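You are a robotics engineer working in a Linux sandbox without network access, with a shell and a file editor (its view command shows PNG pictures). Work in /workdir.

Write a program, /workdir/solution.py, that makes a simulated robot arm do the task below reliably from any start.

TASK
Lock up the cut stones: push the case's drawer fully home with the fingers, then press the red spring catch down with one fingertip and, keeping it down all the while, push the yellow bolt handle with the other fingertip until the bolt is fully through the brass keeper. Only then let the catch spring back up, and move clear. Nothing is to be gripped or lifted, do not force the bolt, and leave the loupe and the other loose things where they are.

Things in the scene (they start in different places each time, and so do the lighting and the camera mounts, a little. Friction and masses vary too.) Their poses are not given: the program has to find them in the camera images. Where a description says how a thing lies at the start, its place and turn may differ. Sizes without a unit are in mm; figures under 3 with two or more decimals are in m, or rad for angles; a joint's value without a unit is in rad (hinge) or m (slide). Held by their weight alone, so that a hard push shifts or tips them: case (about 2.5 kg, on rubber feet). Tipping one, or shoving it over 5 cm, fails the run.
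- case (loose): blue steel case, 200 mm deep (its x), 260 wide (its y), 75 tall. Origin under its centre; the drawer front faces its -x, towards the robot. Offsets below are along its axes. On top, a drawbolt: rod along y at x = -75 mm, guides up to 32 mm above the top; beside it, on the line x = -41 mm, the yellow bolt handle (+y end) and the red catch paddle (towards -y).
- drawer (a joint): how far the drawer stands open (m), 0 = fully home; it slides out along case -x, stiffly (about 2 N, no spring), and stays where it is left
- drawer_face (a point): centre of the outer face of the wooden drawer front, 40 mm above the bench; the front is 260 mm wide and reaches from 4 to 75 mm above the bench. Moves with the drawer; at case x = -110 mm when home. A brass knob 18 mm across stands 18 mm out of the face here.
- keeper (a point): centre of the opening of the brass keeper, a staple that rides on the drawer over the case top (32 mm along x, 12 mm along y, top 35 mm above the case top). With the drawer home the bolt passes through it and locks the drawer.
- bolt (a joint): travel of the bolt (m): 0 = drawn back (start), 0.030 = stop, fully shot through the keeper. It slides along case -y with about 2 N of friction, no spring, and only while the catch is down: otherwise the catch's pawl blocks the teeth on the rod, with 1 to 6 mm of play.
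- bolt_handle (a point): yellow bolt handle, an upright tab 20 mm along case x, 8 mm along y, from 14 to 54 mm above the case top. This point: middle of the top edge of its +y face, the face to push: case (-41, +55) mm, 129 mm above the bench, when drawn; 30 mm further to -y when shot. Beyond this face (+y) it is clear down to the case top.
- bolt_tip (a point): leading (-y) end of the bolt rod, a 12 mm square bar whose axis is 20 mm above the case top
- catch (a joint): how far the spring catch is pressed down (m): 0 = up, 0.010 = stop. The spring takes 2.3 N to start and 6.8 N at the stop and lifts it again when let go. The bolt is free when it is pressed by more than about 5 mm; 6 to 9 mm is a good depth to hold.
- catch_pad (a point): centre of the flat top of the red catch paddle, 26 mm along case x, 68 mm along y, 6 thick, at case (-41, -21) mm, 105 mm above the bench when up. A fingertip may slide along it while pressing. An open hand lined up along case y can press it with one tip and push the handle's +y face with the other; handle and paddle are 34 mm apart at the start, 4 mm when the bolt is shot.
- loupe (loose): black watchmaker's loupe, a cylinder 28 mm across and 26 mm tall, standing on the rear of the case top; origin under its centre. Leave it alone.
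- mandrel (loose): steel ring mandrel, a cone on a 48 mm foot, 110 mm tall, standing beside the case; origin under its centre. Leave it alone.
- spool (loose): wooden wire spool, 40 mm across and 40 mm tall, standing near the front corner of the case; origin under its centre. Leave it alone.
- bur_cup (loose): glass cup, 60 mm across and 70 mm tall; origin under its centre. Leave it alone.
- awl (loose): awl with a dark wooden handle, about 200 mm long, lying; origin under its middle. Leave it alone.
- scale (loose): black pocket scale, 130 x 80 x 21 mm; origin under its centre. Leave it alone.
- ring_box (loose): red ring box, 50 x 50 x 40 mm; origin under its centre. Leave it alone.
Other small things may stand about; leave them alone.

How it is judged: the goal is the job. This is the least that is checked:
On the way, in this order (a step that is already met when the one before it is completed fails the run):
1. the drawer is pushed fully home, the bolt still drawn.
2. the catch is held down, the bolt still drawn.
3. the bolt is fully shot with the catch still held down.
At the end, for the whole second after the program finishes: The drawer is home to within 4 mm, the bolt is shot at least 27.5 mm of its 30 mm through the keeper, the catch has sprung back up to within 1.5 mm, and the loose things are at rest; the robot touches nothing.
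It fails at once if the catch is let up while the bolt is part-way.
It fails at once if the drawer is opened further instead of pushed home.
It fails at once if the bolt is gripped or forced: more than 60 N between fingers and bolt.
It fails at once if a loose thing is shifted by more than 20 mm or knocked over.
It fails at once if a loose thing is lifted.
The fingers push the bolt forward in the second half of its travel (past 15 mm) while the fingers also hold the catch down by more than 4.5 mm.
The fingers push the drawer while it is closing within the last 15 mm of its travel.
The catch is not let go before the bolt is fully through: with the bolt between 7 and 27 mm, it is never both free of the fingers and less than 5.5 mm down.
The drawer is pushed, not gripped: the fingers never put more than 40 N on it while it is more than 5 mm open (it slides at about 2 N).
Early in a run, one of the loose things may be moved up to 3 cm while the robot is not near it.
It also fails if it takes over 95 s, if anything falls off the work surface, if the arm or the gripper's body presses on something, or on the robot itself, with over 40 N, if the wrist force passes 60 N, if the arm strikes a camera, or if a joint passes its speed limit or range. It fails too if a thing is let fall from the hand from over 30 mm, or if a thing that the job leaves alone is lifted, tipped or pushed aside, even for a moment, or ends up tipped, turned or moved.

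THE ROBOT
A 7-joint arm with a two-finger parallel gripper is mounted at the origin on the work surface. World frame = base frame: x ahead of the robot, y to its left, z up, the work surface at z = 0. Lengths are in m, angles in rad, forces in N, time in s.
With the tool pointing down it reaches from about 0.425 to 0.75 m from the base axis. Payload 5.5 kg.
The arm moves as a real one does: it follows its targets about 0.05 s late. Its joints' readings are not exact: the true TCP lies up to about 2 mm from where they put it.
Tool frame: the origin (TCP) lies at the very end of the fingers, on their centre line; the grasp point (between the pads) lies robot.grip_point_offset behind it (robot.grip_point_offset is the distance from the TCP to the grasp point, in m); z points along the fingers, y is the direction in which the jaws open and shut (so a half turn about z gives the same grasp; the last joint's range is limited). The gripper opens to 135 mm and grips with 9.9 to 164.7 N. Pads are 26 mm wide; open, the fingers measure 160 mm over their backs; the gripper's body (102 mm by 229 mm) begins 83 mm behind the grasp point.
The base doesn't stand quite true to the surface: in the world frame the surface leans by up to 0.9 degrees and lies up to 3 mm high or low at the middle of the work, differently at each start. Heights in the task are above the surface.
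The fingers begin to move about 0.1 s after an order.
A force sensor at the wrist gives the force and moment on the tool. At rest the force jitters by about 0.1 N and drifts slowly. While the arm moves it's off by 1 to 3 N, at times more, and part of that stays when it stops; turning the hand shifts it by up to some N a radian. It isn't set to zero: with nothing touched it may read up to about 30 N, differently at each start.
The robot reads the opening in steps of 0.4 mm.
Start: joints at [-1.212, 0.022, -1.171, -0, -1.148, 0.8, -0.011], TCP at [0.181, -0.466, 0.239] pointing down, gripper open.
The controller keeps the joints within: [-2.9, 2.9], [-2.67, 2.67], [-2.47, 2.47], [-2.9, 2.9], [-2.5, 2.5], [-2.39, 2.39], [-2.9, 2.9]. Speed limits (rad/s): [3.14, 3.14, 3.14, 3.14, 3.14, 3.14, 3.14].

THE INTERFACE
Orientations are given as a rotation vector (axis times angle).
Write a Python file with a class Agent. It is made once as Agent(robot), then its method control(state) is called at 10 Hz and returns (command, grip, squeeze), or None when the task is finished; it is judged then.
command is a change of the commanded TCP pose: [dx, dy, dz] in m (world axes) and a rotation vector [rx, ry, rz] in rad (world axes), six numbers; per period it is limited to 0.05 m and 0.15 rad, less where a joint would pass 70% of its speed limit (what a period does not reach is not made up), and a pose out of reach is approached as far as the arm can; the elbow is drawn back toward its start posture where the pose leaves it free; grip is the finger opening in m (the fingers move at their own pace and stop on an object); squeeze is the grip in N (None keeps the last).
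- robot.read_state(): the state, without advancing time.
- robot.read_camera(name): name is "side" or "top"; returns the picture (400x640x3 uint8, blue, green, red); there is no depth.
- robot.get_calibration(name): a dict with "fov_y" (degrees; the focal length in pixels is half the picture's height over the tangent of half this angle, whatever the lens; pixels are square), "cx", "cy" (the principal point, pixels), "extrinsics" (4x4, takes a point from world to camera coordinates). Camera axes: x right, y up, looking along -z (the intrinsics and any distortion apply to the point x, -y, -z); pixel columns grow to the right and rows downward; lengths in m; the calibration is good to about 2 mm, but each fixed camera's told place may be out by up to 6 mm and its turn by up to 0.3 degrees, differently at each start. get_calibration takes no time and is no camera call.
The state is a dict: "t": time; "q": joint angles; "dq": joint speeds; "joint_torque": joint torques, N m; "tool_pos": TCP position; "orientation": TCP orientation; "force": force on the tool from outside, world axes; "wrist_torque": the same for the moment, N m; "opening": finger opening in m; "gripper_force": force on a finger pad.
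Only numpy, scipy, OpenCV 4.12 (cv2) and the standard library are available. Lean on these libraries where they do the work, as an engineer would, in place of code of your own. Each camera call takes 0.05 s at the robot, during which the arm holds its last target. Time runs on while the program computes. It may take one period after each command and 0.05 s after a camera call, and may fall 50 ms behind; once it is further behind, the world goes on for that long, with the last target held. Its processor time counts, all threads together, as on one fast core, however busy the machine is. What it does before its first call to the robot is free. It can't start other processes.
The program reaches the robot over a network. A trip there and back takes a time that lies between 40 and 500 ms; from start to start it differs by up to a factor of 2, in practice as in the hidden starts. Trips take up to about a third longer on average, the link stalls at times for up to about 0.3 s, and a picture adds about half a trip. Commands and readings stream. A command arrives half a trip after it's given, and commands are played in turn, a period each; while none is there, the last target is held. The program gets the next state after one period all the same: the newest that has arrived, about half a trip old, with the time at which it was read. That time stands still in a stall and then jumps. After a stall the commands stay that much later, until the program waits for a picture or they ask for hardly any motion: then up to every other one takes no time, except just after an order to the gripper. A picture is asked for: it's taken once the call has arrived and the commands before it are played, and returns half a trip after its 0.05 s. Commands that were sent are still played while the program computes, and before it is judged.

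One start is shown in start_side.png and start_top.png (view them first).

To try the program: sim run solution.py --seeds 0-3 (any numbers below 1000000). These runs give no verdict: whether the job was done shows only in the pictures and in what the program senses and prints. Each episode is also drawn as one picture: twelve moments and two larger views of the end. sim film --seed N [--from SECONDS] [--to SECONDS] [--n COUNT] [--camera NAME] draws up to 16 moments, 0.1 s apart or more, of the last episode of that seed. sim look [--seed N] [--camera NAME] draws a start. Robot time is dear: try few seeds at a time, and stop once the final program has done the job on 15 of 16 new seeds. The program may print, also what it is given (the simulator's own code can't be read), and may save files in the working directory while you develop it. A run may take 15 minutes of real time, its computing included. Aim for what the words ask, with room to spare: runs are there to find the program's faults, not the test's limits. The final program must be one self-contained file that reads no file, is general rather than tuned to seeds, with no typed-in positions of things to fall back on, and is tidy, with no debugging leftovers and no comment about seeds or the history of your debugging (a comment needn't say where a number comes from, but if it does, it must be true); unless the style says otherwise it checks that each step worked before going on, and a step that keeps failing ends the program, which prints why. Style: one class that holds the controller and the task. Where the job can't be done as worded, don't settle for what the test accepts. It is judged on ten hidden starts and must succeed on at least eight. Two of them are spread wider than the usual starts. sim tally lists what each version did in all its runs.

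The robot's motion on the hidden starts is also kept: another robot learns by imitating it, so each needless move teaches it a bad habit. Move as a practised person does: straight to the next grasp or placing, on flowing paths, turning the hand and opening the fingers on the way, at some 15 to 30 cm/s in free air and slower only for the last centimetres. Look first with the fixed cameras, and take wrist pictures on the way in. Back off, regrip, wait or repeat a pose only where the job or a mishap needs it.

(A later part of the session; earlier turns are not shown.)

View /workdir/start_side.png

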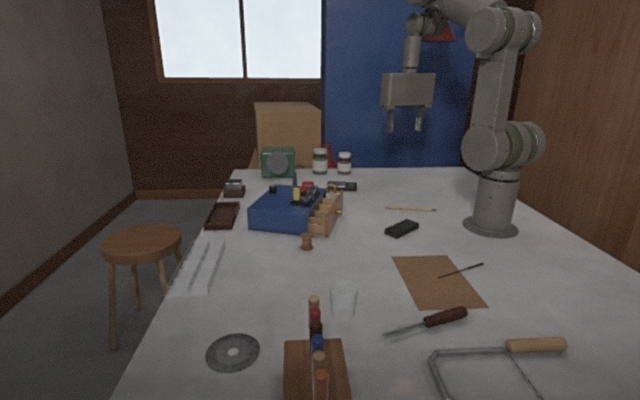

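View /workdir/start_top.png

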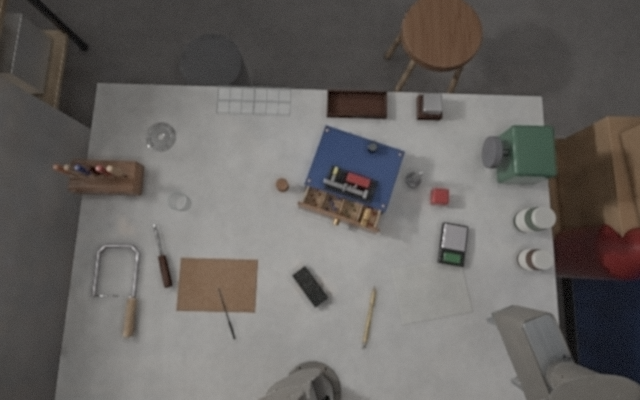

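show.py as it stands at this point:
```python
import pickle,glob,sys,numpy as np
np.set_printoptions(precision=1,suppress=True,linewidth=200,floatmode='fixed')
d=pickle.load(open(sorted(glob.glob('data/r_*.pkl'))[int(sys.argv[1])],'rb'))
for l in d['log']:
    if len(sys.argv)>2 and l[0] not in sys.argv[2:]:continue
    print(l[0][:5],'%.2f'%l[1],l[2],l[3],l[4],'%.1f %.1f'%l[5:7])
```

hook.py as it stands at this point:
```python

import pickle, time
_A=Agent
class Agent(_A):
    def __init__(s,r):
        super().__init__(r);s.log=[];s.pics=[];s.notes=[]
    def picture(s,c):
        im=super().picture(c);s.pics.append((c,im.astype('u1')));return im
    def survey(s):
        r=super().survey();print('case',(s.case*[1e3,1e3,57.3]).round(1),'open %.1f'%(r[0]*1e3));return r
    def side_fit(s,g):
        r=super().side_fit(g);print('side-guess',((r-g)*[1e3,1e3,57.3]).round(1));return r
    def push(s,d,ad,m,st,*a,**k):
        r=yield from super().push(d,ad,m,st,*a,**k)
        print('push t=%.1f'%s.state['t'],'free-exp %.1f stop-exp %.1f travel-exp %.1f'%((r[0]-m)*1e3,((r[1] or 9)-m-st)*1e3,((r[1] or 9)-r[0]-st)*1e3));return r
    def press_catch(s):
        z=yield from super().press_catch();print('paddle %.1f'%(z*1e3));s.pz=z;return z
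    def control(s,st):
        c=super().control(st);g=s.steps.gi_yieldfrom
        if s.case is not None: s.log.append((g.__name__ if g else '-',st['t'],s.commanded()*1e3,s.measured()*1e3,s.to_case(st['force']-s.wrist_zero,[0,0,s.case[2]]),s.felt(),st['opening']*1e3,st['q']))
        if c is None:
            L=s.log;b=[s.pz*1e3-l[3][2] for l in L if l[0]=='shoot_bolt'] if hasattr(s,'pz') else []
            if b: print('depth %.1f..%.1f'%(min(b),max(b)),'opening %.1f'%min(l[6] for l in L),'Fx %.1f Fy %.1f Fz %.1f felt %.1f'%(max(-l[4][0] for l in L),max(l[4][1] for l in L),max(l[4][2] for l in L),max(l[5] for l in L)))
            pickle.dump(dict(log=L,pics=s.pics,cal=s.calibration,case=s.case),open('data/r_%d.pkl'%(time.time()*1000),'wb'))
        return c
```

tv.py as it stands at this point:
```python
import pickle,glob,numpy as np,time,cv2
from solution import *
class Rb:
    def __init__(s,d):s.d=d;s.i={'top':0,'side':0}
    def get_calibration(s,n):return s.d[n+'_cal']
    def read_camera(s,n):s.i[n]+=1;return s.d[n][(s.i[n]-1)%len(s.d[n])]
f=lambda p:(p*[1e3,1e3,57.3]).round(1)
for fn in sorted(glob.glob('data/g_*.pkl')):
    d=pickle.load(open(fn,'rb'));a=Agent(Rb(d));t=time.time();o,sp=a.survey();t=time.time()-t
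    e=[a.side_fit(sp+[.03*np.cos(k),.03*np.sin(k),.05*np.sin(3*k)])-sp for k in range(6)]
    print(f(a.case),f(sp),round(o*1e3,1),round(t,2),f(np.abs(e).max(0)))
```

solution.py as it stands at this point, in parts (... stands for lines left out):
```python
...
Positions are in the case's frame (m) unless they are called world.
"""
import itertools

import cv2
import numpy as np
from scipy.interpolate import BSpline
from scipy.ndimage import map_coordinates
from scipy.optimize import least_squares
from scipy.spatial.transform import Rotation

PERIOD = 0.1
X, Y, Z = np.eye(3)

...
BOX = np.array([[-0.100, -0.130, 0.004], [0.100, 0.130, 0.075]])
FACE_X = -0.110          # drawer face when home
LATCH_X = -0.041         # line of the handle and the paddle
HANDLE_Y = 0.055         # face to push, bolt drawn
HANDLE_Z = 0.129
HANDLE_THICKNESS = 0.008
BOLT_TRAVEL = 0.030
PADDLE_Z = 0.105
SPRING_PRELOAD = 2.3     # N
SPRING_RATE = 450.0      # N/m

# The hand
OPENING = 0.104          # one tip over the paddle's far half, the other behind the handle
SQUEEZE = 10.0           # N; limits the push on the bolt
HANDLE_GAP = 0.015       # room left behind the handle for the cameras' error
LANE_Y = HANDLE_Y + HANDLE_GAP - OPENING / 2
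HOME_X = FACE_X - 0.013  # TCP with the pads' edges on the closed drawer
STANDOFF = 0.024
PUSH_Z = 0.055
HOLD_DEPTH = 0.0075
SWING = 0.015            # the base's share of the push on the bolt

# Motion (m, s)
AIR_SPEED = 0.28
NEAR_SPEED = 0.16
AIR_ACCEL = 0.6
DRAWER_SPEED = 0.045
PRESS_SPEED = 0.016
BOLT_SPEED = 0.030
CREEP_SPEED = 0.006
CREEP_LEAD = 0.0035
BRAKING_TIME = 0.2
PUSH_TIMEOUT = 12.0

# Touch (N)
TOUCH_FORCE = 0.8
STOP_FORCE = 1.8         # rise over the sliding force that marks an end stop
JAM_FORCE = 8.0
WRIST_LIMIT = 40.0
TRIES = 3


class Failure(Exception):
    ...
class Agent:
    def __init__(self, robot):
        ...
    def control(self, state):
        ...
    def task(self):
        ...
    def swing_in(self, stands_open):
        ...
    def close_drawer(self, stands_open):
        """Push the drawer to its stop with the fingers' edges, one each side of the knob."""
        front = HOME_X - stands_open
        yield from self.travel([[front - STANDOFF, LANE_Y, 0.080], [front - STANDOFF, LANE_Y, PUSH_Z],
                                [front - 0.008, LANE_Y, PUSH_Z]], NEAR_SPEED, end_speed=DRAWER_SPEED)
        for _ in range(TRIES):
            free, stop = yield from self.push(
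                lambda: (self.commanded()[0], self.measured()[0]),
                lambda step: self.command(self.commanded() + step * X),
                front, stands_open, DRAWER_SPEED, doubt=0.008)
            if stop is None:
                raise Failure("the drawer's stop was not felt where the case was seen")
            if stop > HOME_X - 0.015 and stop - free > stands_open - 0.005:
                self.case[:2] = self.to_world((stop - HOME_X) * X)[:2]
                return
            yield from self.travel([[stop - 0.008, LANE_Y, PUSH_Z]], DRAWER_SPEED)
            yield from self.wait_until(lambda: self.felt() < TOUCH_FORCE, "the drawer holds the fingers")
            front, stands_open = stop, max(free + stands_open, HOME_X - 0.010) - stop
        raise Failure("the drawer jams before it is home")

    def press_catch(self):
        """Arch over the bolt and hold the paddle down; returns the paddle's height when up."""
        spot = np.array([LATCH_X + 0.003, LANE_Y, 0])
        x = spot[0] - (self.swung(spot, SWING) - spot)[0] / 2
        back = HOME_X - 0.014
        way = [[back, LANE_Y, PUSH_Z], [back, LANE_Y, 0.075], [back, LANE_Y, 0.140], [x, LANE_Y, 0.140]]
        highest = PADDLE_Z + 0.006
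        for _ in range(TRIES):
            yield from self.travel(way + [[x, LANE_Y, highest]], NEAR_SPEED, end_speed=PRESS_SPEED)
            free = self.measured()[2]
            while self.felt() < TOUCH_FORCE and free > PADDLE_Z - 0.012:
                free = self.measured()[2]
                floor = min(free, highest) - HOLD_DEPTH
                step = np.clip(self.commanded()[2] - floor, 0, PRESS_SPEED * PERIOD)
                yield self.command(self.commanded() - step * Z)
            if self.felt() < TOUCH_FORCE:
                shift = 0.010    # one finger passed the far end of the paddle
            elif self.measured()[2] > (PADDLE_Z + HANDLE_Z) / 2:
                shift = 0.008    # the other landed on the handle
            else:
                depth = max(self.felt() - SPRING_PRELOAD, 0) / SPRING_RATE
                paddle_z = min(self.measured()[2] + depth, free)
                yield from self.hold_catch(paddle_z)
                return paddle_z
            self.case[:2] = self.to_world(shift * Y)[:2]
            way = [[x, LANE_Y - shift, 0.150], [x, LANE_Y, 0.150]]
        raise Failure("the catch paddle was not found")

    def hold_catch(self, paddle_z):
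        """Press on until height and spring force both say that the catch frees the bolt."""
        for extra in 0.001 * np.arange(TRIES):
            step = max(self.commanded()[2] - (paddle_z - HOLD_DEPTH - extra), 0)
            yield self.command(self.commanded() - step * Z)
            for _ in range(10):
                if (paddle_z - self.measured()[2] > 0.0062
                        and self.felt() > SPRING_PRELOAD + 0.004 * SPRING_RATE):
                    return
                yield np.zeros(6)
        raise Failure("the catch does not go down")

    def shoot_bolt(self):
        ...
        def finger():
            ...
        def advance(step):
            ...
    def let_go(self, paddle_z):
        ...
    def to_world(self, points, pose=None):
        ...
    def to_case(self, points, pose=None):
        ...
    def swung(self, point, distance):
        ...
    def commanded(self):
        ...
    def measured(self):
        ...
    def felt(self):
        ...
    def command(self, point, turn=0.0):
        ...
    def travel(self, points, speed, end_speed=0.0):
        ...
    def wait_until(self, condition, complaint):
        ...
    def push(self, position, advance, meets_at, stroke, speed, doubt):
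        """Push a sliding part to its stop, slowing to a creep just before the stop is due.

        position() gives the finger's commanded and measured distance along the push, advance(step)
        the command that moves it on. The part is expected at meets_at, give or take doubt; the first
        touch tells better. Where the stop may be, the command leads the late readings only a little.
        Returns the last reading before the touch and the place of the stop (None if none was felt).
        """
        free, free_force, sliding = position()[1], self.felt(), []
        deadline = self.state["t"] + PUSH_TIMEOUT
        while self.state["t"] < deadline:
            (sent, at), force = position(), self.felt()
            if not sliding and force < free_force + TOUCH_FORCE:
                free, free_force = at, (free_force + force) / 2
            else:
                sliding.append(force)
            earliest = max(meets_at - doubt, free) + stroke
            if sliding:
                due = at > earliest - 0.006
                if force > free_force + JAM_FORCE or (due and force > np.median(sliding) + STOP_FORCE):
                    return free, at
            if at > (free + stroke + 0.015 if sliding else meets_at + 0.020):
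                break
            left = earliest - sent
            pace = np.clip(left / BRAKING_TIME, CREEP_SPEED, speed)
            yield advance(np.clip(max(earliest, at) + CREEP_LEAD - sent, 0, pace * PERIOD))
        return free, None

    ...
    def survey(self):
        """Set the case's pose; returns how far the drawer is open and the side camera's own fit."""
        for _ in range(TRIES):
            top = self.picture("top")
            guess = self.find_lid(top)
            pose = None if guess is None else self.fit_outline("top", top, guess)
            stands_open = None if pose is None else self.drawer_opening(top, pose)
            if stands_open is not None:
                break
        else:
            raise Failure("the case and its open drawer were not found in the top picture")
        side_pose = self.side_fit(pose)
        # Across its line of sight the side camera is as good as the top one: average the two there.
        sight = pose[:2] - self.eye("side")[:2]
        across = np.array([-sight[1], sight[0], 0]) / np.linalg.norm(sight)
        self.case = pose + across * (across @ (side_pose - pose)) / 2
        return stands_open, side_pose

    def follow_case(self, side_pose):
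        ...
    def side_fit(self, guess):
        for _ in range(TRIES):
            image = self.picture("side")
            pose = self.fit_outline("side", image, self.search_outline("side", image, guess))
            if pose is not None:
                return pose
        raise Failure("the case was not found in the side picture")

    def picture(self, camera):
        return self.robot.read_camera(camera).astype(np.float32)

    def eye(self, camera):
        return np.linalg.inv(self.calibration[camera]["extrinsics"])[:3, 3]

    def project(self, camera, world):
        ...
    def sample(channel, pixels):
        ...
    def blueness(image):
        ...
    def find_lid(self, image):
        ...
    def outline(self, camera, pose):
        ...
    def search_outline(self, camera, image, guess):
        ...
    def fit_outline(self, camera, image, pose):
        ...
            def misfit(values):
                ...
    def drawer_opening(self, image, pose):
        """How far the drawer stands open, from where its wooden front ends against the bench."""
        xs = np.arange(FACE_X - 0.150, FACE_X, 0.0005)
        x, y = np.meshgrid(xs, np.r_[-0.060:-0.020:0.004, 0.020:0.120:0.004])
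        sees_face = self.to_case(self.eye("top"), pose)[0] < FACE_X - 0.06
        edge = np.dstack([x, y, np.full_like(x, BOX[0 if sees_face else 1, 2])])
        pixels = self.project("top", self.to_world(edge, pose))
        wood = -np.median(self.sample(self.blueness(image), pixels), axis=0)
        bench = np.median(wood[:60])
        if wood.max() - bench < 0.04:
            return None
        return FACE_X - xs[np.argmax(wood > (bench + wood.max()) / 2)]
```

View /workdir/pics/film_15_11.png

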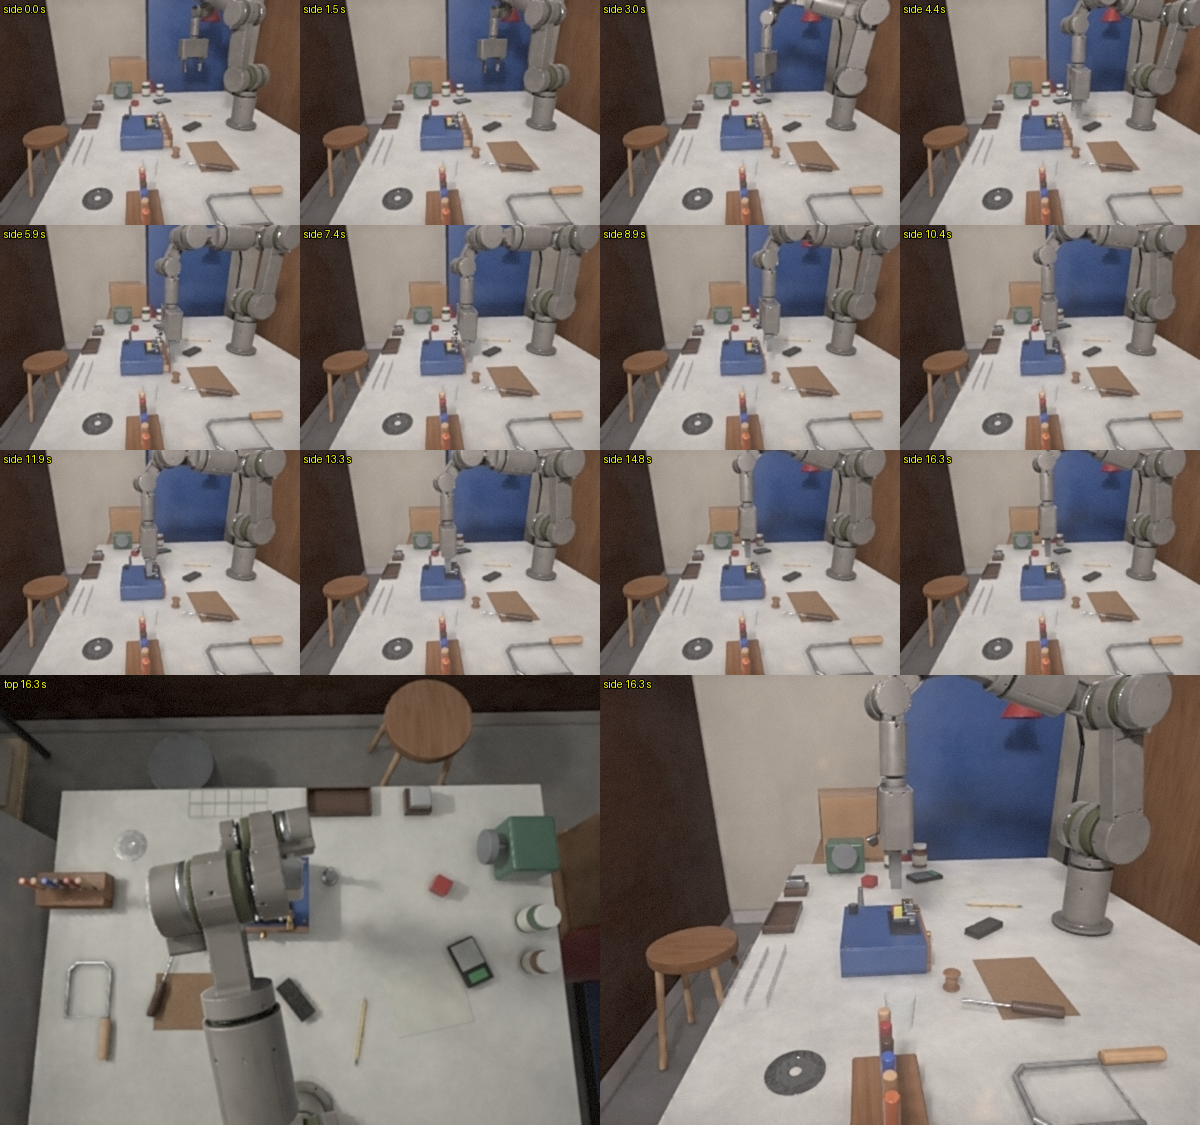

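```bash
cd /workdir; cat >> hook.py <<'E'
    def task(s):
        yield from super().task()
        if not EPI: return
        w=s.target.copy();a=np.arctan2(w[1],w[0])
        yield from s.travel(s.to_case([[.36*np.cos(a),.36*np.sin(a),.18],[.30,-.15,.15],[.30,-.15,.125]]),.28)
        for i in range(6): yield np.zeros(6)
        e1=s.measured()-s.commanded()
        if EPI>1:
            yield from s.travel(s.to_case([[.30,-.15,.055]]),.2)
            for i in range(8): yield np.zeros(6)
            print('reach',(e1*1e3).round(1),((s.measured()-s.commanded())*1e3).round(1),s.state['q'].round(2))
        im=s.picture('top');i0=s.pics[0][1].astype('f4')
        p0=s.fit_outline('top',i0,s.find_lid(i0));p1=s.fit_outline('top',im,s.find_lid(im))
        print('case moved',((p1-p0)*[1e3,1e3,57.3]).round(1))
E
(cat solution.py hook.py; echo EPI=2) > dev.py; sim run dev.py --seeds 0-3
cat > ends.py <<'E'
import pickle,glob,sys,numpy as np,cv2
from solution import *
o=[]
for f in sorted(glob.glob('data/r_*.pkl'))[-int(sys.argv[1]):]:
    d=pickle.load(open(f,'rb'))
    class R:
        get_calibration=lambda s,n:d['cal'][n]
    a=Agent(R());col=[]
    for c,im in (d['pics'][0],d['pics'][-1]):
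        i=im.astype('f4');p=a.fit_outline('top',i,a.find_lid(i))
        x,y=np.meshgrid(np.arange(.11,-.19,-.0007),np.arange(.15,-.15,-.0007),indexing='ij')
        uv=a.project('top',a.to_world(np.dstack([x,y,0*x+.1]),p)).astype('f4');col.append(cv2.convertScaleAbs(cv2.remap(im,uv[...,0],uv[...,1],cv2.INTER_CUBIC),alpha=1.5))
    o.append(np.vstack(col))
cv2.imwrite('z.png',np.hstack(o))
E
python3 ends.py 4
```

View /workdir/z.png

```text
seed 0: ran (21.59 s)
  peaks (forces smoothed over 0.04 s; joint_speed as a share of its limit): {'wrist_N': 16.23, 'joint_speed': 0.25}
  printed:
    side-guess [-6.2 12.5 -0.2]
    case [657.6 -88.8 -19. ] open 50.0
    side-guess [0.2 0.3 0. ]
    push t=8.3 free-exp -14.7 stop-exp -3.0 travel-exp 11.7
    paddle 105.8
    push t=14.0 free-exp -0.0 stop-exp 0.4 travel-exp 0.4
    Locked: drawer home, bolt shot, catch up.
    reach [-1.2  0.2  1.5] [ 0.7 -0.4  0.8] [-0.48 -0.46 -1.94  0.   -1.28  0.37 -0.15]
    case moved [ 0.2  0.  -0. ]
seed 1: ran (19.2 s)
  peaks (forces smoothed over 0.04 s; joint_speed as a share of its limit): {'wrist_N': 15.61, 'joint_speed': 0.24}
  printed:
    side-guess [ 8.5 -1.5  2.1]
    case [621.9  -7.9  14.4] open 36.0
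    side-guess [-0.1  0.3  0. ]
    push t=6.9 free-exp -12.8 stop-exp -2.3 travel-exp 10.5
    paddle 104.3
    push t=12.4 free-exp 5.9 stop-exp 8.1 travel-exp 2.1
    Locked: drawer home, bolt shot, catch up.
    reach [-0.3  0.1  0.8] [ 0.4 -0.9  0.6] [-0.48 -0.45 -1.94  0.   -1.28  0.38 -0.73]
    case moved [ 0.3  0.2 -0.1]
seed 2: ran (21.4 s)
  peaks (forces smoothed over 0.04 s; joint_speed as a share of its limit): {'wrist_N': 17.43, 'joint_speed': 0.25}
  printed:
    side-guess [ 1.  13.2 -0.1]
    case [646.3  49.3 -10.8] open 44.5
    side-guess [ 0.1  0.2 -0.1]
    push t=7.8 free-exp -15.0 stop-exp -8.0 travel-exp 7.0
    paddle 104.3
    push t=13.7 free-exp -0.2 stop-exp 1.5 travel-exp 1.7
    Locked: drawer home, bolt shot, catch up.
    reach [-0.7  0.3  2.8] [ 0.4 -0.3  0.4] [-0.48 -0.45 -1.94  0.   -1.28  0.38 -0.29]
    case moved [ 0.3  0.1 -0.1]
seed 3: ran (21.21 s)
  peaks (forces smoothed over 0.04 s; joint_speed as a share of its limit): {'wrist_N': 15.29, 'joint_speed': 0.25}
  printed:
    side-guess [-2.3 -0.3 -0.4]
    case [ 657.9 -120.1   12.9] open 28.0
    side-guess [-0.   0.1 -0. ]
    push t=7.8 free-exp -9.9 stop-exp 0.0 travel-exp 10.0
    paddle 103.0
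    push t=13.8 free-exp -7.8 stop-exp -5.9 travel-exp 1.9
    Locked: drawer home, bolt shot, catch up.
    reach [-0.9  0.4  1. ] [ 0.4 -0.7  0.8] [-0.48 -0.45 -1.94  0.   -1.28  0.37 -0.71]
    case moved [ 1.   0.4 -0.2]
seed 0 drawn, picture: /workdir/pics/film_19_0.png
seed 1 drawn, picture: /workdir/pics/film_19_1.png
seed 2 drawn, picture: /workdir/pics/film_19_2.png
seed 3 drawn, picture: /workdir/pics/film_19_3.png
4 run
```

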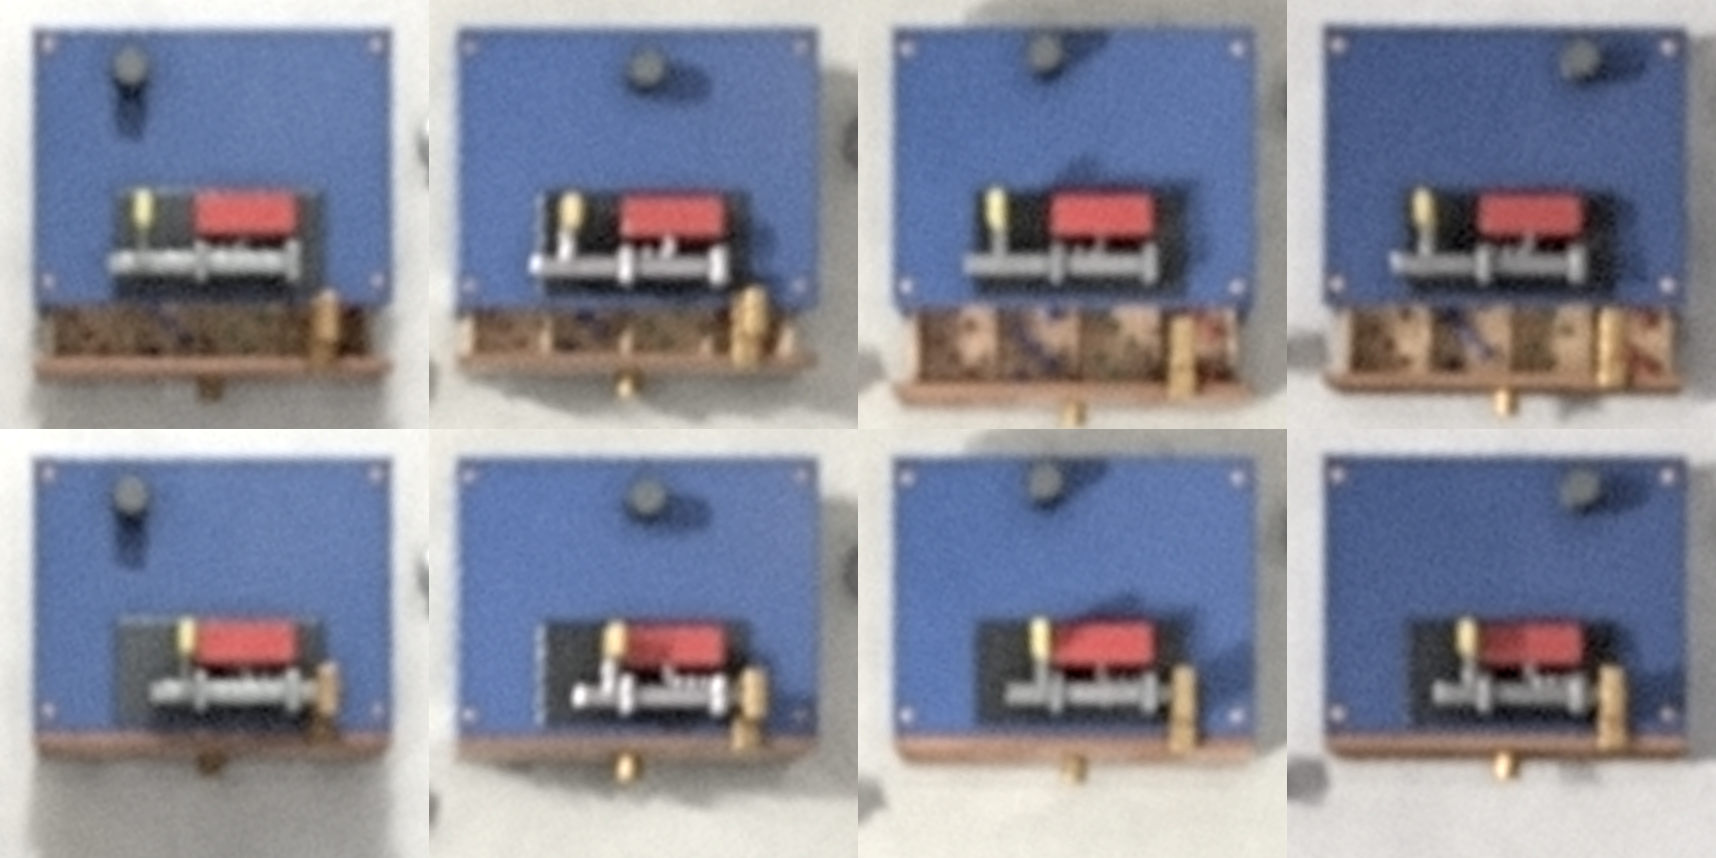

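```bash
cd /workdir; cat > an.py <<'E'
import pickle,glob,sys,numpy as np
for f in sorted(glob.glob('data/r_*.pkl'))[-int(sys.argv[1]):]:
    d=pickle.load(open(f,'rb'));L=d['log'];print((d['case']*[1e3,1e3,57.3]).round(1))
    C=[l for l in L if l[0]=='close_drawer'];k=next(i for i,l in enumerate(C) if l[5]>.8)
    print('  drawer',[(round(float(l[3][0]),1),round(l[5],1)) for l in C[k-3:k+3]],'end %.1f'%C[-1][3][0],'creep s',sum(0<b[2][0]-a[2][0]<.7 for a,b in zip(C[k-4:],C[k-3:]))/10,'minz %.1f'%min(l[3][2] for l in C))
    P=[l for l in L if l[0]=='press_catch'];B=[l for l in L if l[0]=='shoot_bolt']
    print('  Fx %.1f'%max(-l[4][0] for l in P),'arch',[tuple(l[3].round(0).tolist()) for l in P if -100<l[3][0] and l[3][2]>108][::2])
    print('  bolt z %.1f..%.1f'%(min(l[3][2] for l in B),max(l[3][2] for l in B)),'x %.1f..%.1f'%(B[0][3][0],B[-1][3][0]),'felt',[round(l[5],1) for l in B],'open %.1f'%B[-1][6])
    print('  times',{n:round(next(l[1] for l in L if l[0]==n),1) for n in('close_drawer','press_catch','shoot_bolt','let_go')})
E
python3 an.py 4; python3 show.py -2 close_drawer | head -24
```

```text
[619.7  -8.4  14.4]
Traceback (most recent call last):
  File "/workdir/an.py", line 4, in <module>
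    C=[l for l in L if l[0]=='close_drawer'];k=next(i for i,l in enumerate(C) if l[5]>.8)
                                               ~~~~^^^^^^^^^^^^^^^^^^^^^^^^^^^^^^^^^^^^^^
StopIteration
```

```bash
cd /workdir; sed -i 's/g=s.steps.gi_yieldfrom$/g=s.steps.gi_yieldfrom;g=g and (g.gi_yieldfrom if g.__name__=="task" else None)/' hook.py
python3 - <<'E'
import pickle,glob,numpy as np
for f in sorted(glob.glob('data/r_*.pkl'))[-4:]:
    d=pickle.load(open(f,'rb'));L=d['log'];ph='swing_in';o=[]
    for i,l in enumerate(L):
        if ph=='swing_in' and l[2][2]<124: ph='close_drawer'
        elif ph=='close_drawer' and l[5]>3.5 and l[3][0]>-136: ph='press_catch'
        elif ph=='press_catch' and l[2][1]<17.5: ph='shoot_bolt'
        elif ph=='shoot_bolt' and l[2][2]>L[i-1][2][2]+1: ph='let_go'
        o.append((ph,)+l[1:])
    d['log']=o;pickle.dump(d,open(f,'wb'))
E
python3 an.py 4; python3 show.py -2 close_drawer | head -24
```

```text
[619.7  -8.4  14.4]
  drawer [(-181.4, 0.0), (-178.2, 0.0), (-171.8, 0.0), (-163.3, 1.3), (-159.5, 2.6), (-154.7, 2.6)] end -125.4 creep s 1.6 minz 52.3
  Fx 9.2 arch [(-90.0, 15.0, 145.0), (-57.0, 15.0, 140.0), (-41.0, 16.0, 124.0), (-36.0, 17.0, 114.0), (-36.0, 18.0, 109.0)]
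  bolt z 96.5..98.0 x -36.2..-39.0 felt [4.8, 5.0, 5.0, 5.0, 5.1, 5.0, 5.0, 5.0, 5.0, 5.0, 5.0, 5.2, 7.3, 7.4, 7.5, 7.4, 7.4, 7.5, 7.4, 7.5, 7.5, 7.4, 7.4, 7.4, 7.4, 7.4, 19.9] open 27.9
  times {'close_drawer': 3.1, 'press_catch': 6.9, 'shoot_bolt': 9.8, 'let_go': 12.5}
[ 657.9 -120.1   12.9]
  drawer [(-172.9, 0.0), (-168.8, 0.0), (-160.9, 0.0), (-154.0, 2.8), (-150.7, 2.6), (-145.3, 2.5)] end -123.4 creep s 2.1 minz 51.8
  Fx 10.4 arch [(-88.0, 15.0, 146.0), (-55.0, 15.0, 140.0), (-39.0, 16.0, 122.0), (-35.0, 17.0, 114.0), (-35.0, 18.0, 108.0)]
  bolt z 95.6..96.5 x -34.8..-39.8 felt [4.7, 4.8, 4.8, 4.8, 4.8, 5.0, 5.1, 5.1, 5.1, 5.1, 7.3, 7.3, 7.2, 7.5, 7.3, 7.4, 7.3, 7.4, 7.3, 7.2, 7.1, 7.1, 7.1, 7.1, 17.9] open 53.2
  times {'close_drawer': 3.3, 'press_catch': 7.7, 'shoot_bolt': 11.3, 'let_go': 13.8}
[654.7 -87.8 -19. ]
  drawer [(-196.4, 0.0), (-194.1, 0.0), (-187.7, 0.0), (-179.0, 2.0), (-174.6, 2.6), (-169.9, 2.6)] end -126.1 creep s 1.7 minz 51.8
  Fx 14.1 arch [(-97.0, 21.0, 145.0), (-64.0, 21.0, 142.0), (-45.0, 21.0, 127.0), (-40.0, 19.0, 116.0), (-40.0, 18.0, 110.0)]
  bolt z 98.1..98.8 x -39.6..-35.4 felt [5.4, 5.4, 5.4, 5.4, 5.4, 5.4, 5.4, 5.4, 5.4, 5.4, 5.3, 5.3, 7.5, 7.4, 7.5, 7.5, 7.5, 7.6, 7.7, 7.8, 7.8, 7.7, 7.7, 7.7, 15.7] open 43.0
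  times {'close_drawer': 3.8, 'press_catch': 8.3, 'shoot_bolt': 11.6, 'let_go': 14.1}
[638.4  50.8 -10.8]
  drawer [(-191.0, 0.0), (-188.5, 0.0), (-182.5, 0.0), (-173.9, 2.1), (-169.4, 2.6), (-164.3, 2.6)] end -131.1 creep s 0.8 minz 51.8
  Fx 14.8 arch [(-96.0, 21.0, 145.0), (-66.0, 21.0, 143.0), (-45.0, 20.0, 127.0), (-40.0, 19.0, 115.0), (-40.0, 18.0, 109.0)]
  bolt z 96.6..97.4 x -40.1..-35.0 felt [5.1, 5.1, 5.1, 5.1, 5.1, 5.1, 5.1, 5.1, 5.1, 5.1, 5.1, 5.1, 7.3, 7.1, 7.2, 7.2, 7.4, 7.5, 7.5, 7.5, 7.6, 7.5, 7.5, 7.5, 7.5, 7.5, 12.1] open 40.3
  times {'close_drawer': 4.2, 'press_catch': 7.8, 'shoot_bolt': 11.1, 'let_go': 13.8}
close 3.83 [-197.0   18.0  121.1] [-177.9  -77.8  145.5] [-0.1 -0.4  0.3] 0.0 104.1
close 4.74 [-197.0   18.0  111.8] [-196.6   17.9  126.5] [-1.1 -0.5 -0.2] 0.0 104.1
close 4.84 [-197.0   18.0   97.3] [-196.9   17.8  125.8] [-1.1 -0.4 -0.3] 0.0 104.1
close 4.94 [-197.0   18.0   81.8] [-197.1   17.7  125.5] [-1.0 -0.4 -0.2] 0.0 104.1
close 5.03 [-197.0   18.0   68.3] [-197.1   17.7  125.4] [-1.1 -0.5 -0.4] 0.0 104.1
close 5.14 [-194.9   18.0   60.1] [-197.1   17.7  125.4] [-1.2 -0.6 -0.5] 0.0 104.1
close 5.24 [-188.1   18.0   55.8] [-196.9   17.8  123.9] [-0.6 -0.6  0.2] 0.0 104.1
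close 5.33 [-181.0   18.0   55.0] [-196.6   17.9  118.5] [-1.0 -0.3  0.2] 0.0 104.1
close 5.42 [-176.5   18.0   55.0] [-196.7   17.8  107.9] [-1.1 -0.6  0.5] 0.0 104.1
close 5.53 [-172.0   18.0   55.0] [-196.9   17.8   91.4] [-0.6 -0.5  0.3] 0.0 104.1
close 5.63 [-167.5   18.0   55.0] [-197.0   17.7   76.4] [-1.6 -0.2 -0.4] 0.0 104.1
close 5.74 [-163.0   18.0   55.0] [-196.4   17.9   64.1] [-0.8 -0.5  0.0] 0.0 104.1
close 5.83 [-158.5   18.0   55.0] [-194.1   18.7   58.0] [-1.0 -0.0  0.6] 0.0 104.1
close 5.94 [-154.0   18.0   55.0] [-187.7   18.7   51.8] [-1.0 -0.4 -0.9] 0.0 104.1
close 6.03 [-149.5   18.0   55.0] [-179.0   19.3   52.4] [-0.8  0.5 -2.5] 2.0 104.1
close 6.14 [-145.0   18.0   55.0] [-174.6   18.7   53.6] [-3.9  0.8 -2.4] 2.6 104.1
close 6.24 [-140.5   18.0   55.0] [-169.9   18.3   54.4] [-3.7  0.3 -2.7] 2.6 104.1
close 6.33 [-136.0   18.0   55.0] [-165.9   18.1   54.8] [-3.7  0.5 -1.9] 2.5 104.1
close 6.44 [-133.5   18.0   55.0] [-160.5   17.9   55.2] [-3.7  0.7 -2.4] 2.5 104.1
close 6.53 [-132.2   18.0   55.0] [-156.4   17.9   55.4] [-3.7  0.3 -2.2] 2.5 104.1
close 6.64 [-131.6   18.0   55.0] [-151.5   17.8   55.5] [-3.5  1.0 -2.2] 2.5 104.1
close 6.74 [-131.0   18.0   55.0] [-147.0   17.8   55.5] [-3.7  1.1 -2.3] 2.5 104.1
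close 6.84 [-130.4   18.0   55.0] [-142.5   17.8   55.5] [-3.5  1.1 -2.4] 2.5 104.1
close 6.93 [-129.8   18.0   55.0] [-138.4   17.8   55.5] [-3.6  1.3 -2.0] 2.5 104.1
```

```bash
cd /workdir; python3 - <<'E'
import pickle,glob,numpy as np,cv2
o=[]
for f in sorted(glob.glob('data/r_*.pkl'))[-4:]:
    P=pickle.load(open(f,'rb'))['pics']
    g=lambda i:cv2.GaussianBlur(P[i][1].astype('f4'),(0,0),1)
    D=lambda a,b:np.clip(128+3*(g(a)/g(a).mean()*100-g(b)/g(b).mean()*100),0,255).astype('u1')
    o.append(np.hstack([D(0,-1),D(1,2)]))
cv2.imwrite('z.png',np.vstack(o))
from solution import *
import re
src=open('solution.py').read()
for th in(.5,.35,.25):
    ns={};exec(src.replace("wood > (bench + wood.max()) / 2","wood > bench+%f*(wood.max()-bench)"%th),ns);r=[]
    for f in sorted(glob.glob('data/r_*.pkl'))[-5:]:
        d=pickle.load(open(f,'rb'))
        class R:get_calibration=lambda s,n:d['cal'][n]
        a=ns['Agent'](R());i=d['pics'][0][1].astype('f4');r.append(a.drawer_opening(i,a.fit_outline('top',i,a.find_lid(i)))*1e3)
    print(th,np.round(r,1))
E
```

View /workdir/z.png

```text
0.5 [31.5 36.  28.  50.  44.5]
0.35 [34.  38.5 31.5 53.  46. ]
0.25 [35.5 41.  34.  55.  47.5]
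```

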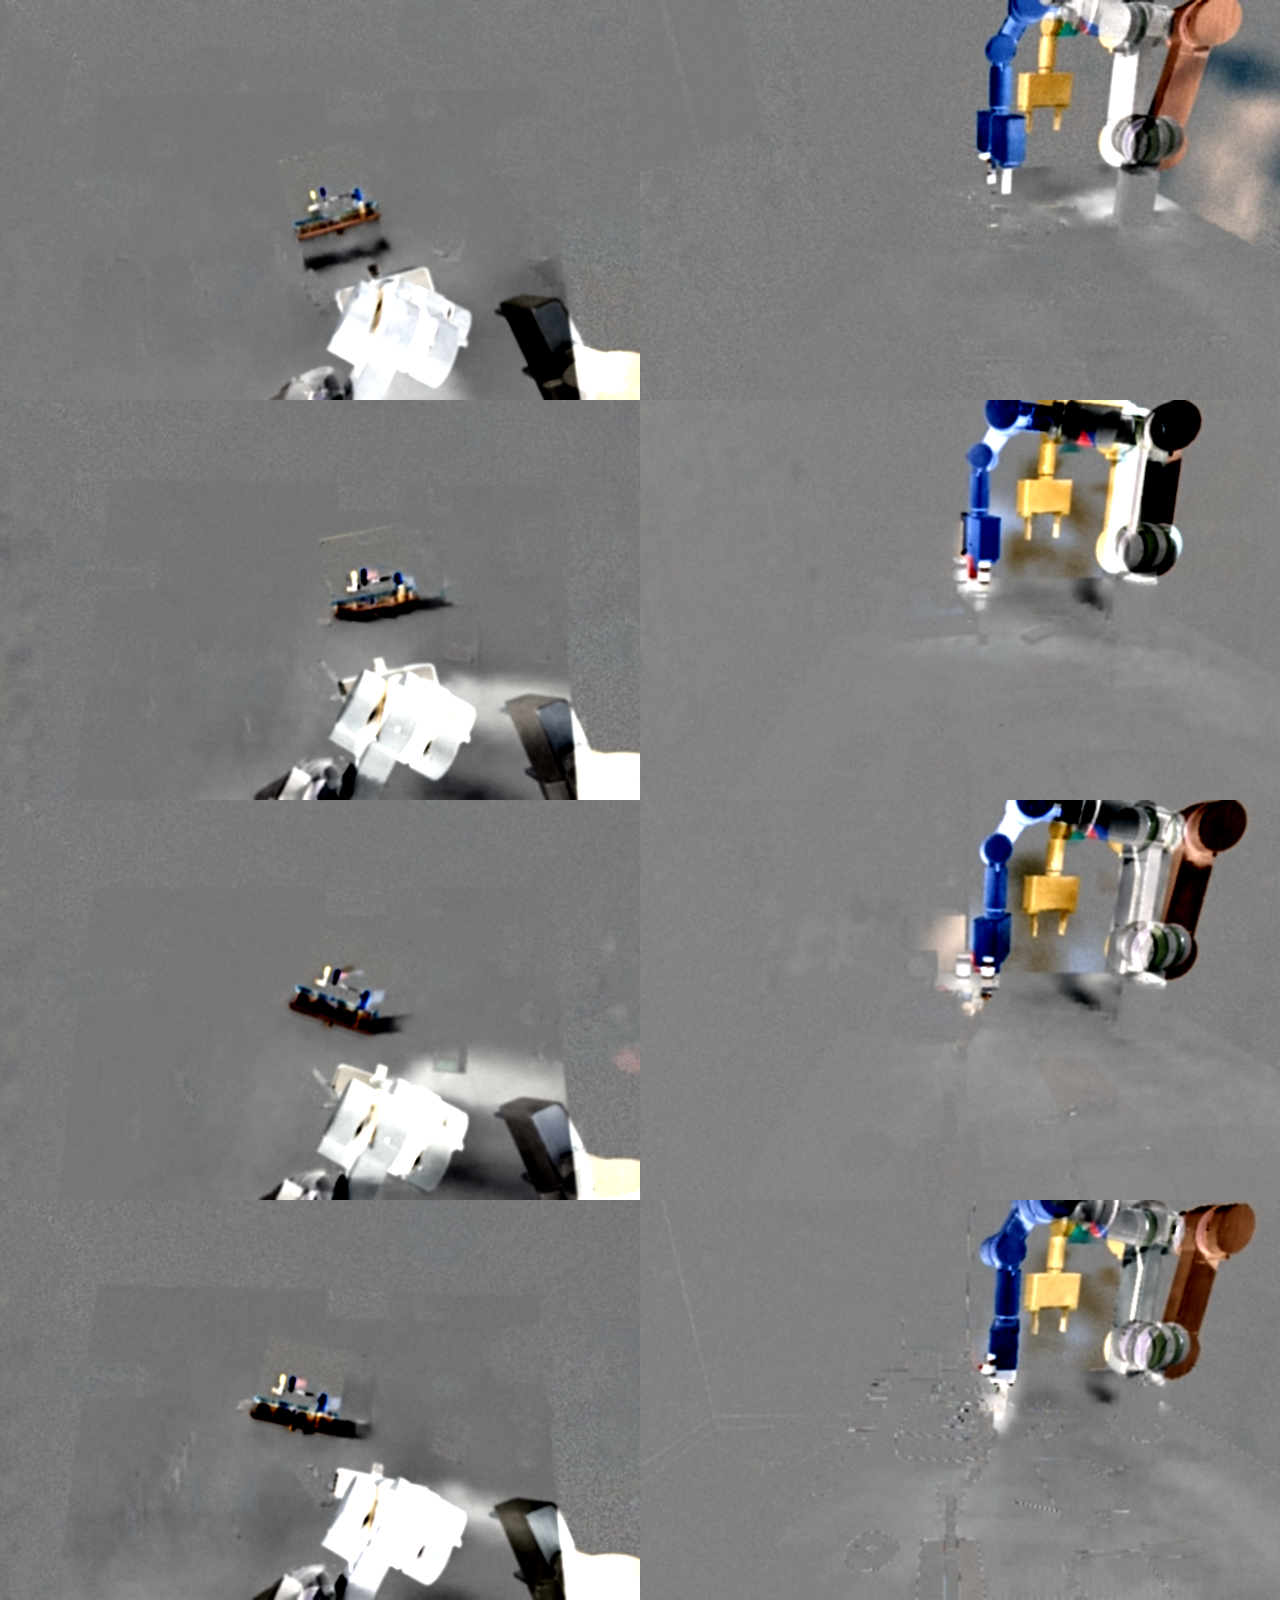

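```bash
cd /workdir; python3 - <<'E'
s=open('solution.py').read()
def rep(a,b):
    global s
    assert s.count(a)==1,a
    s=s.replace(a,b)
def between(a,b,new):
    global s
    i=s.index(a);j=s.index(b,i) if b else len(s);s=s[:i]+new+s[j:]
rep("OPENING = 0.104","OPENING = 0.106");rep("HANDLE_GAP = 0.015","HANDLE_GAP = 0.017");rep("STANDOFF = 0.024","STANDOFF = 0.032")
rep("STOP_FORCE = 1.8","STOP_FORCE = 1.5");rep("CREEP_SPEED = 0.006","CREEP_SPEED = 0.0055")
rep("[front - STANDOFF, LANE_Y, 0.080]","[front - STANDOFF, LANE_Y, 0.090]");rep("[front - 0.008, LANE_Y, PUSH_Z]]","[front - 0.014, LANE_Y, PUSH_Z]]")
rep("stands_open - 0.005:","stands_open - 0.008:")
rep("from scipy.ndimage import map_coordinates","from scipy.ndimage import map_coordinates, maximum_filter1d")
between("        way = [[back","    def hold_catch",'''        highest = PADDLE_Z + 0.006
        yield from self.travel([[back, LANE_Y, PUSH_Z], [back, LANE_Y, 0.075], [back, LANE_Y, 0.140],
                                [x, LANE_Y, 0.140], [x, LANE_Y, highest]], NEAR_SPEED, end_speed=PRESS_SPEED)
        free, deadline = highest + 0.004, self.state["t"] + FEEL_TIMEOUT
        while self.felt() < TOUCH_FORCE or self.measured()[0] < x - 0.020:
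            free = self.measured()[2]
            if self.state["t"] > deadline or (free < PADDLE_Z - 0.012 and self.measured()[0] > x - 0.020):
                raise Failure("the catch paddle was not felt where it was seen")
            floor = max(min(free, highest), PADDLE_Z - 0.012) - HOLD_DEPTH
            step = np.clip(self.commanded()[2] - floor, 0, PRESS_SPEED * PERIOD)
            yield self.command(self.commanded() - step * Z)
        depth = max(self.felt() - SPRING_PRELOAD, 0) / SPRING_RATE
        paddle_z = min(self.measured()[2] + depth, free)
        yield from self.hold_catch(paddle_z)
        return paddle_z

''')
# readings lag: only those from above the latch count
between("        free, deadline = highest","        depth = max",'''        yield from self.wait_until(lambda: self.measured()[2] > highest, "the hand did not rise")
        free, deadline = self.measured()[2], self.state["t"] + FEEL_TIMEOUT
        while self.felt() < TOUCH_FORCE:
            free = self.measured()[2]
            if free < PADDLE_Z - 0.012 or self.state["t"] > deadline:
                raise Failure("the catch paddle was not felt where it was seen")
            floor = min(free, highest) - HOLD_DEPTH
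            step = np.clip(self.commanded()[2] - floor, 0, PRESS_SPEED * PERIOD)
            yield self.command(self.commanded() - step * Z)
''')
s=s.replace("PUSH_TIMEOUT","FEEL_TIMEOUT")
rep('''lambda: self.measured()[2] > highest, "the hand did not rise")''','''lambda: self.measured()[0] > HOME_X + 0.010,
                                   "the hand did not get over the case")''')
between("        side_pose = self.side_fit(pose)","    def picture",'''        self.case, side_pose = pose, self.side_fit(pose)
        if side_pose is not None:
            # Across its line of sight the side camera is as good as the top one: average them there.
            sight = pose[:2] - self.eye("side")[:2]
            across = np.array([-sight[1], sight[0], 0]) / np.linalg.norm(sight)
            self.case = pose + across * (across @ (side_pose - pose)) / 2
        return stands_open, side_pose

    def follow_case(self, before):
        """Look again before reaching down, in case the case was moved while the hand was away.

        By now the arm hides it from the top camera, so the side camera's two fits are compared.
        """
        now = None if before is None else self.side_fit(before)
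        if now is not None and np.linalg.norm((now - before)[:2]) > 0.004:
            self.case += now - before

    def side_fit(self, guess):
        image = self.picture("side")
        return self.fit_outline("side", image, self.search_outline("side", image, guess))

''')
between("        xs = np.arange(FACE_X - 0.150",None,'''        step = 0.0005
        out = np.arange(0, 0.150, step)
        x, y = np.meshgrid(FACE_X - out, np.r_[-0.060:-0.020:0.004, 0.020:0.120:0.004])
        sees_face = self.to_case(self.eye("top"), pose)[0] < FACE_X - 0.06
        edge = np.dstack([x, y, np.full_like(x, BOX[0 if sees_face else 1, 2])])
        pixels = self.project("top", self.to_world(edge, pose))
        brown = -np.median(self.sample(self.blueness(image), pixels), axis=0)
        bench, wood = np.percentile(brown[out > 0.020], 20), brown[out < 0.080].max()
        gap = 30   # samples: the drawer ends at the first stretch of bare bench this long
        bare = maximum_filter1d(brown, gap, origin=-gap // 2) < bench + (wood - bench) / 3
        return out[bare.argmax()] if wood - bench > 0.04 and bare.any() else None
''')
open('solution.py','w').write(s)
E
python3 tv.py
python3 - <<'E'
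exec(open('/workdir/tv.py').read().split('for fn')[0])
import solution
img=np.full((600,900,3),255,'u1')
old=solution.maximum_filter1d
def spy(b,*a,**k):
    cv2.polylines(img,[np.c_[np.arange(len(b))*3,520-b*1400].astype('i4')],False,tuple(np.random.randint(0,200,3).tolist()));return old(b,*a,**k)
solution.maximum_filter1d=spy
for fn in sorted(glob.glob('data/g_*.pkl')):Agent(Rb(pickle.load(open(fn,'rb')))).survey()
cv2.imwrite('z.png',img)
E
```

View /workdir/z.png

```text
[621.9  -7.9  14.4] [626.1  -9.1  16.4] 39.5 0.06 [0.2 0.2 0.3]
[657.6 -88.8 -19. ] [654.4 -76.2 -19.2] 54.0 0.05 [0.7 0.3 0.3]
[604.6 -23.2  -7.6] [606.4 -15.3  -6.8] 31.5 0.06 [0.1 0.2 0.1]
[646.2  49.3 -10.8] [646.6  62.6 -10.9] 47.0 0.06 [0.1 0.3 0.1]
[650.6 -65.4 -14.4] [653.5 -54.2 -13.6] 44.5 0.05 [0.2 0.2 0.2]
[ 657.9 -120.1   12.9] [ 656.8 -120.3   12.5] 32.5 0.05 [0.1 0.3 0.1]
[620.1 -53.1  -4.8] [619.7 -53.5  -5. ] 61.5 0.05 [0.1 0.3 0.1]
[642.5 168.1   2.9] [644.4 162.6   2.8] 33.5 0.05 [0.1 0.2 0.1]
[672.9 172.4  -1.9] [670.4 169.3  -2.1] 52.5 0.05 [0.1 0.3 0.1]
[686.3  19.6  -2.2] [684.   51.5  -1.8] 53.0 0.06 [0.2 0.3 0.1]
[698.3  30.8   5.4] [698.4  45.4   5.8] 44.0 0.05 [0.1 0.3 0.1]
[ 6.015e+02  1.035e+02 -2.000e-01] [ 6.082e+02  1.070e+02 -4.000e-01] 35.0 0.05 [0.1 0.1 0.1]
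```

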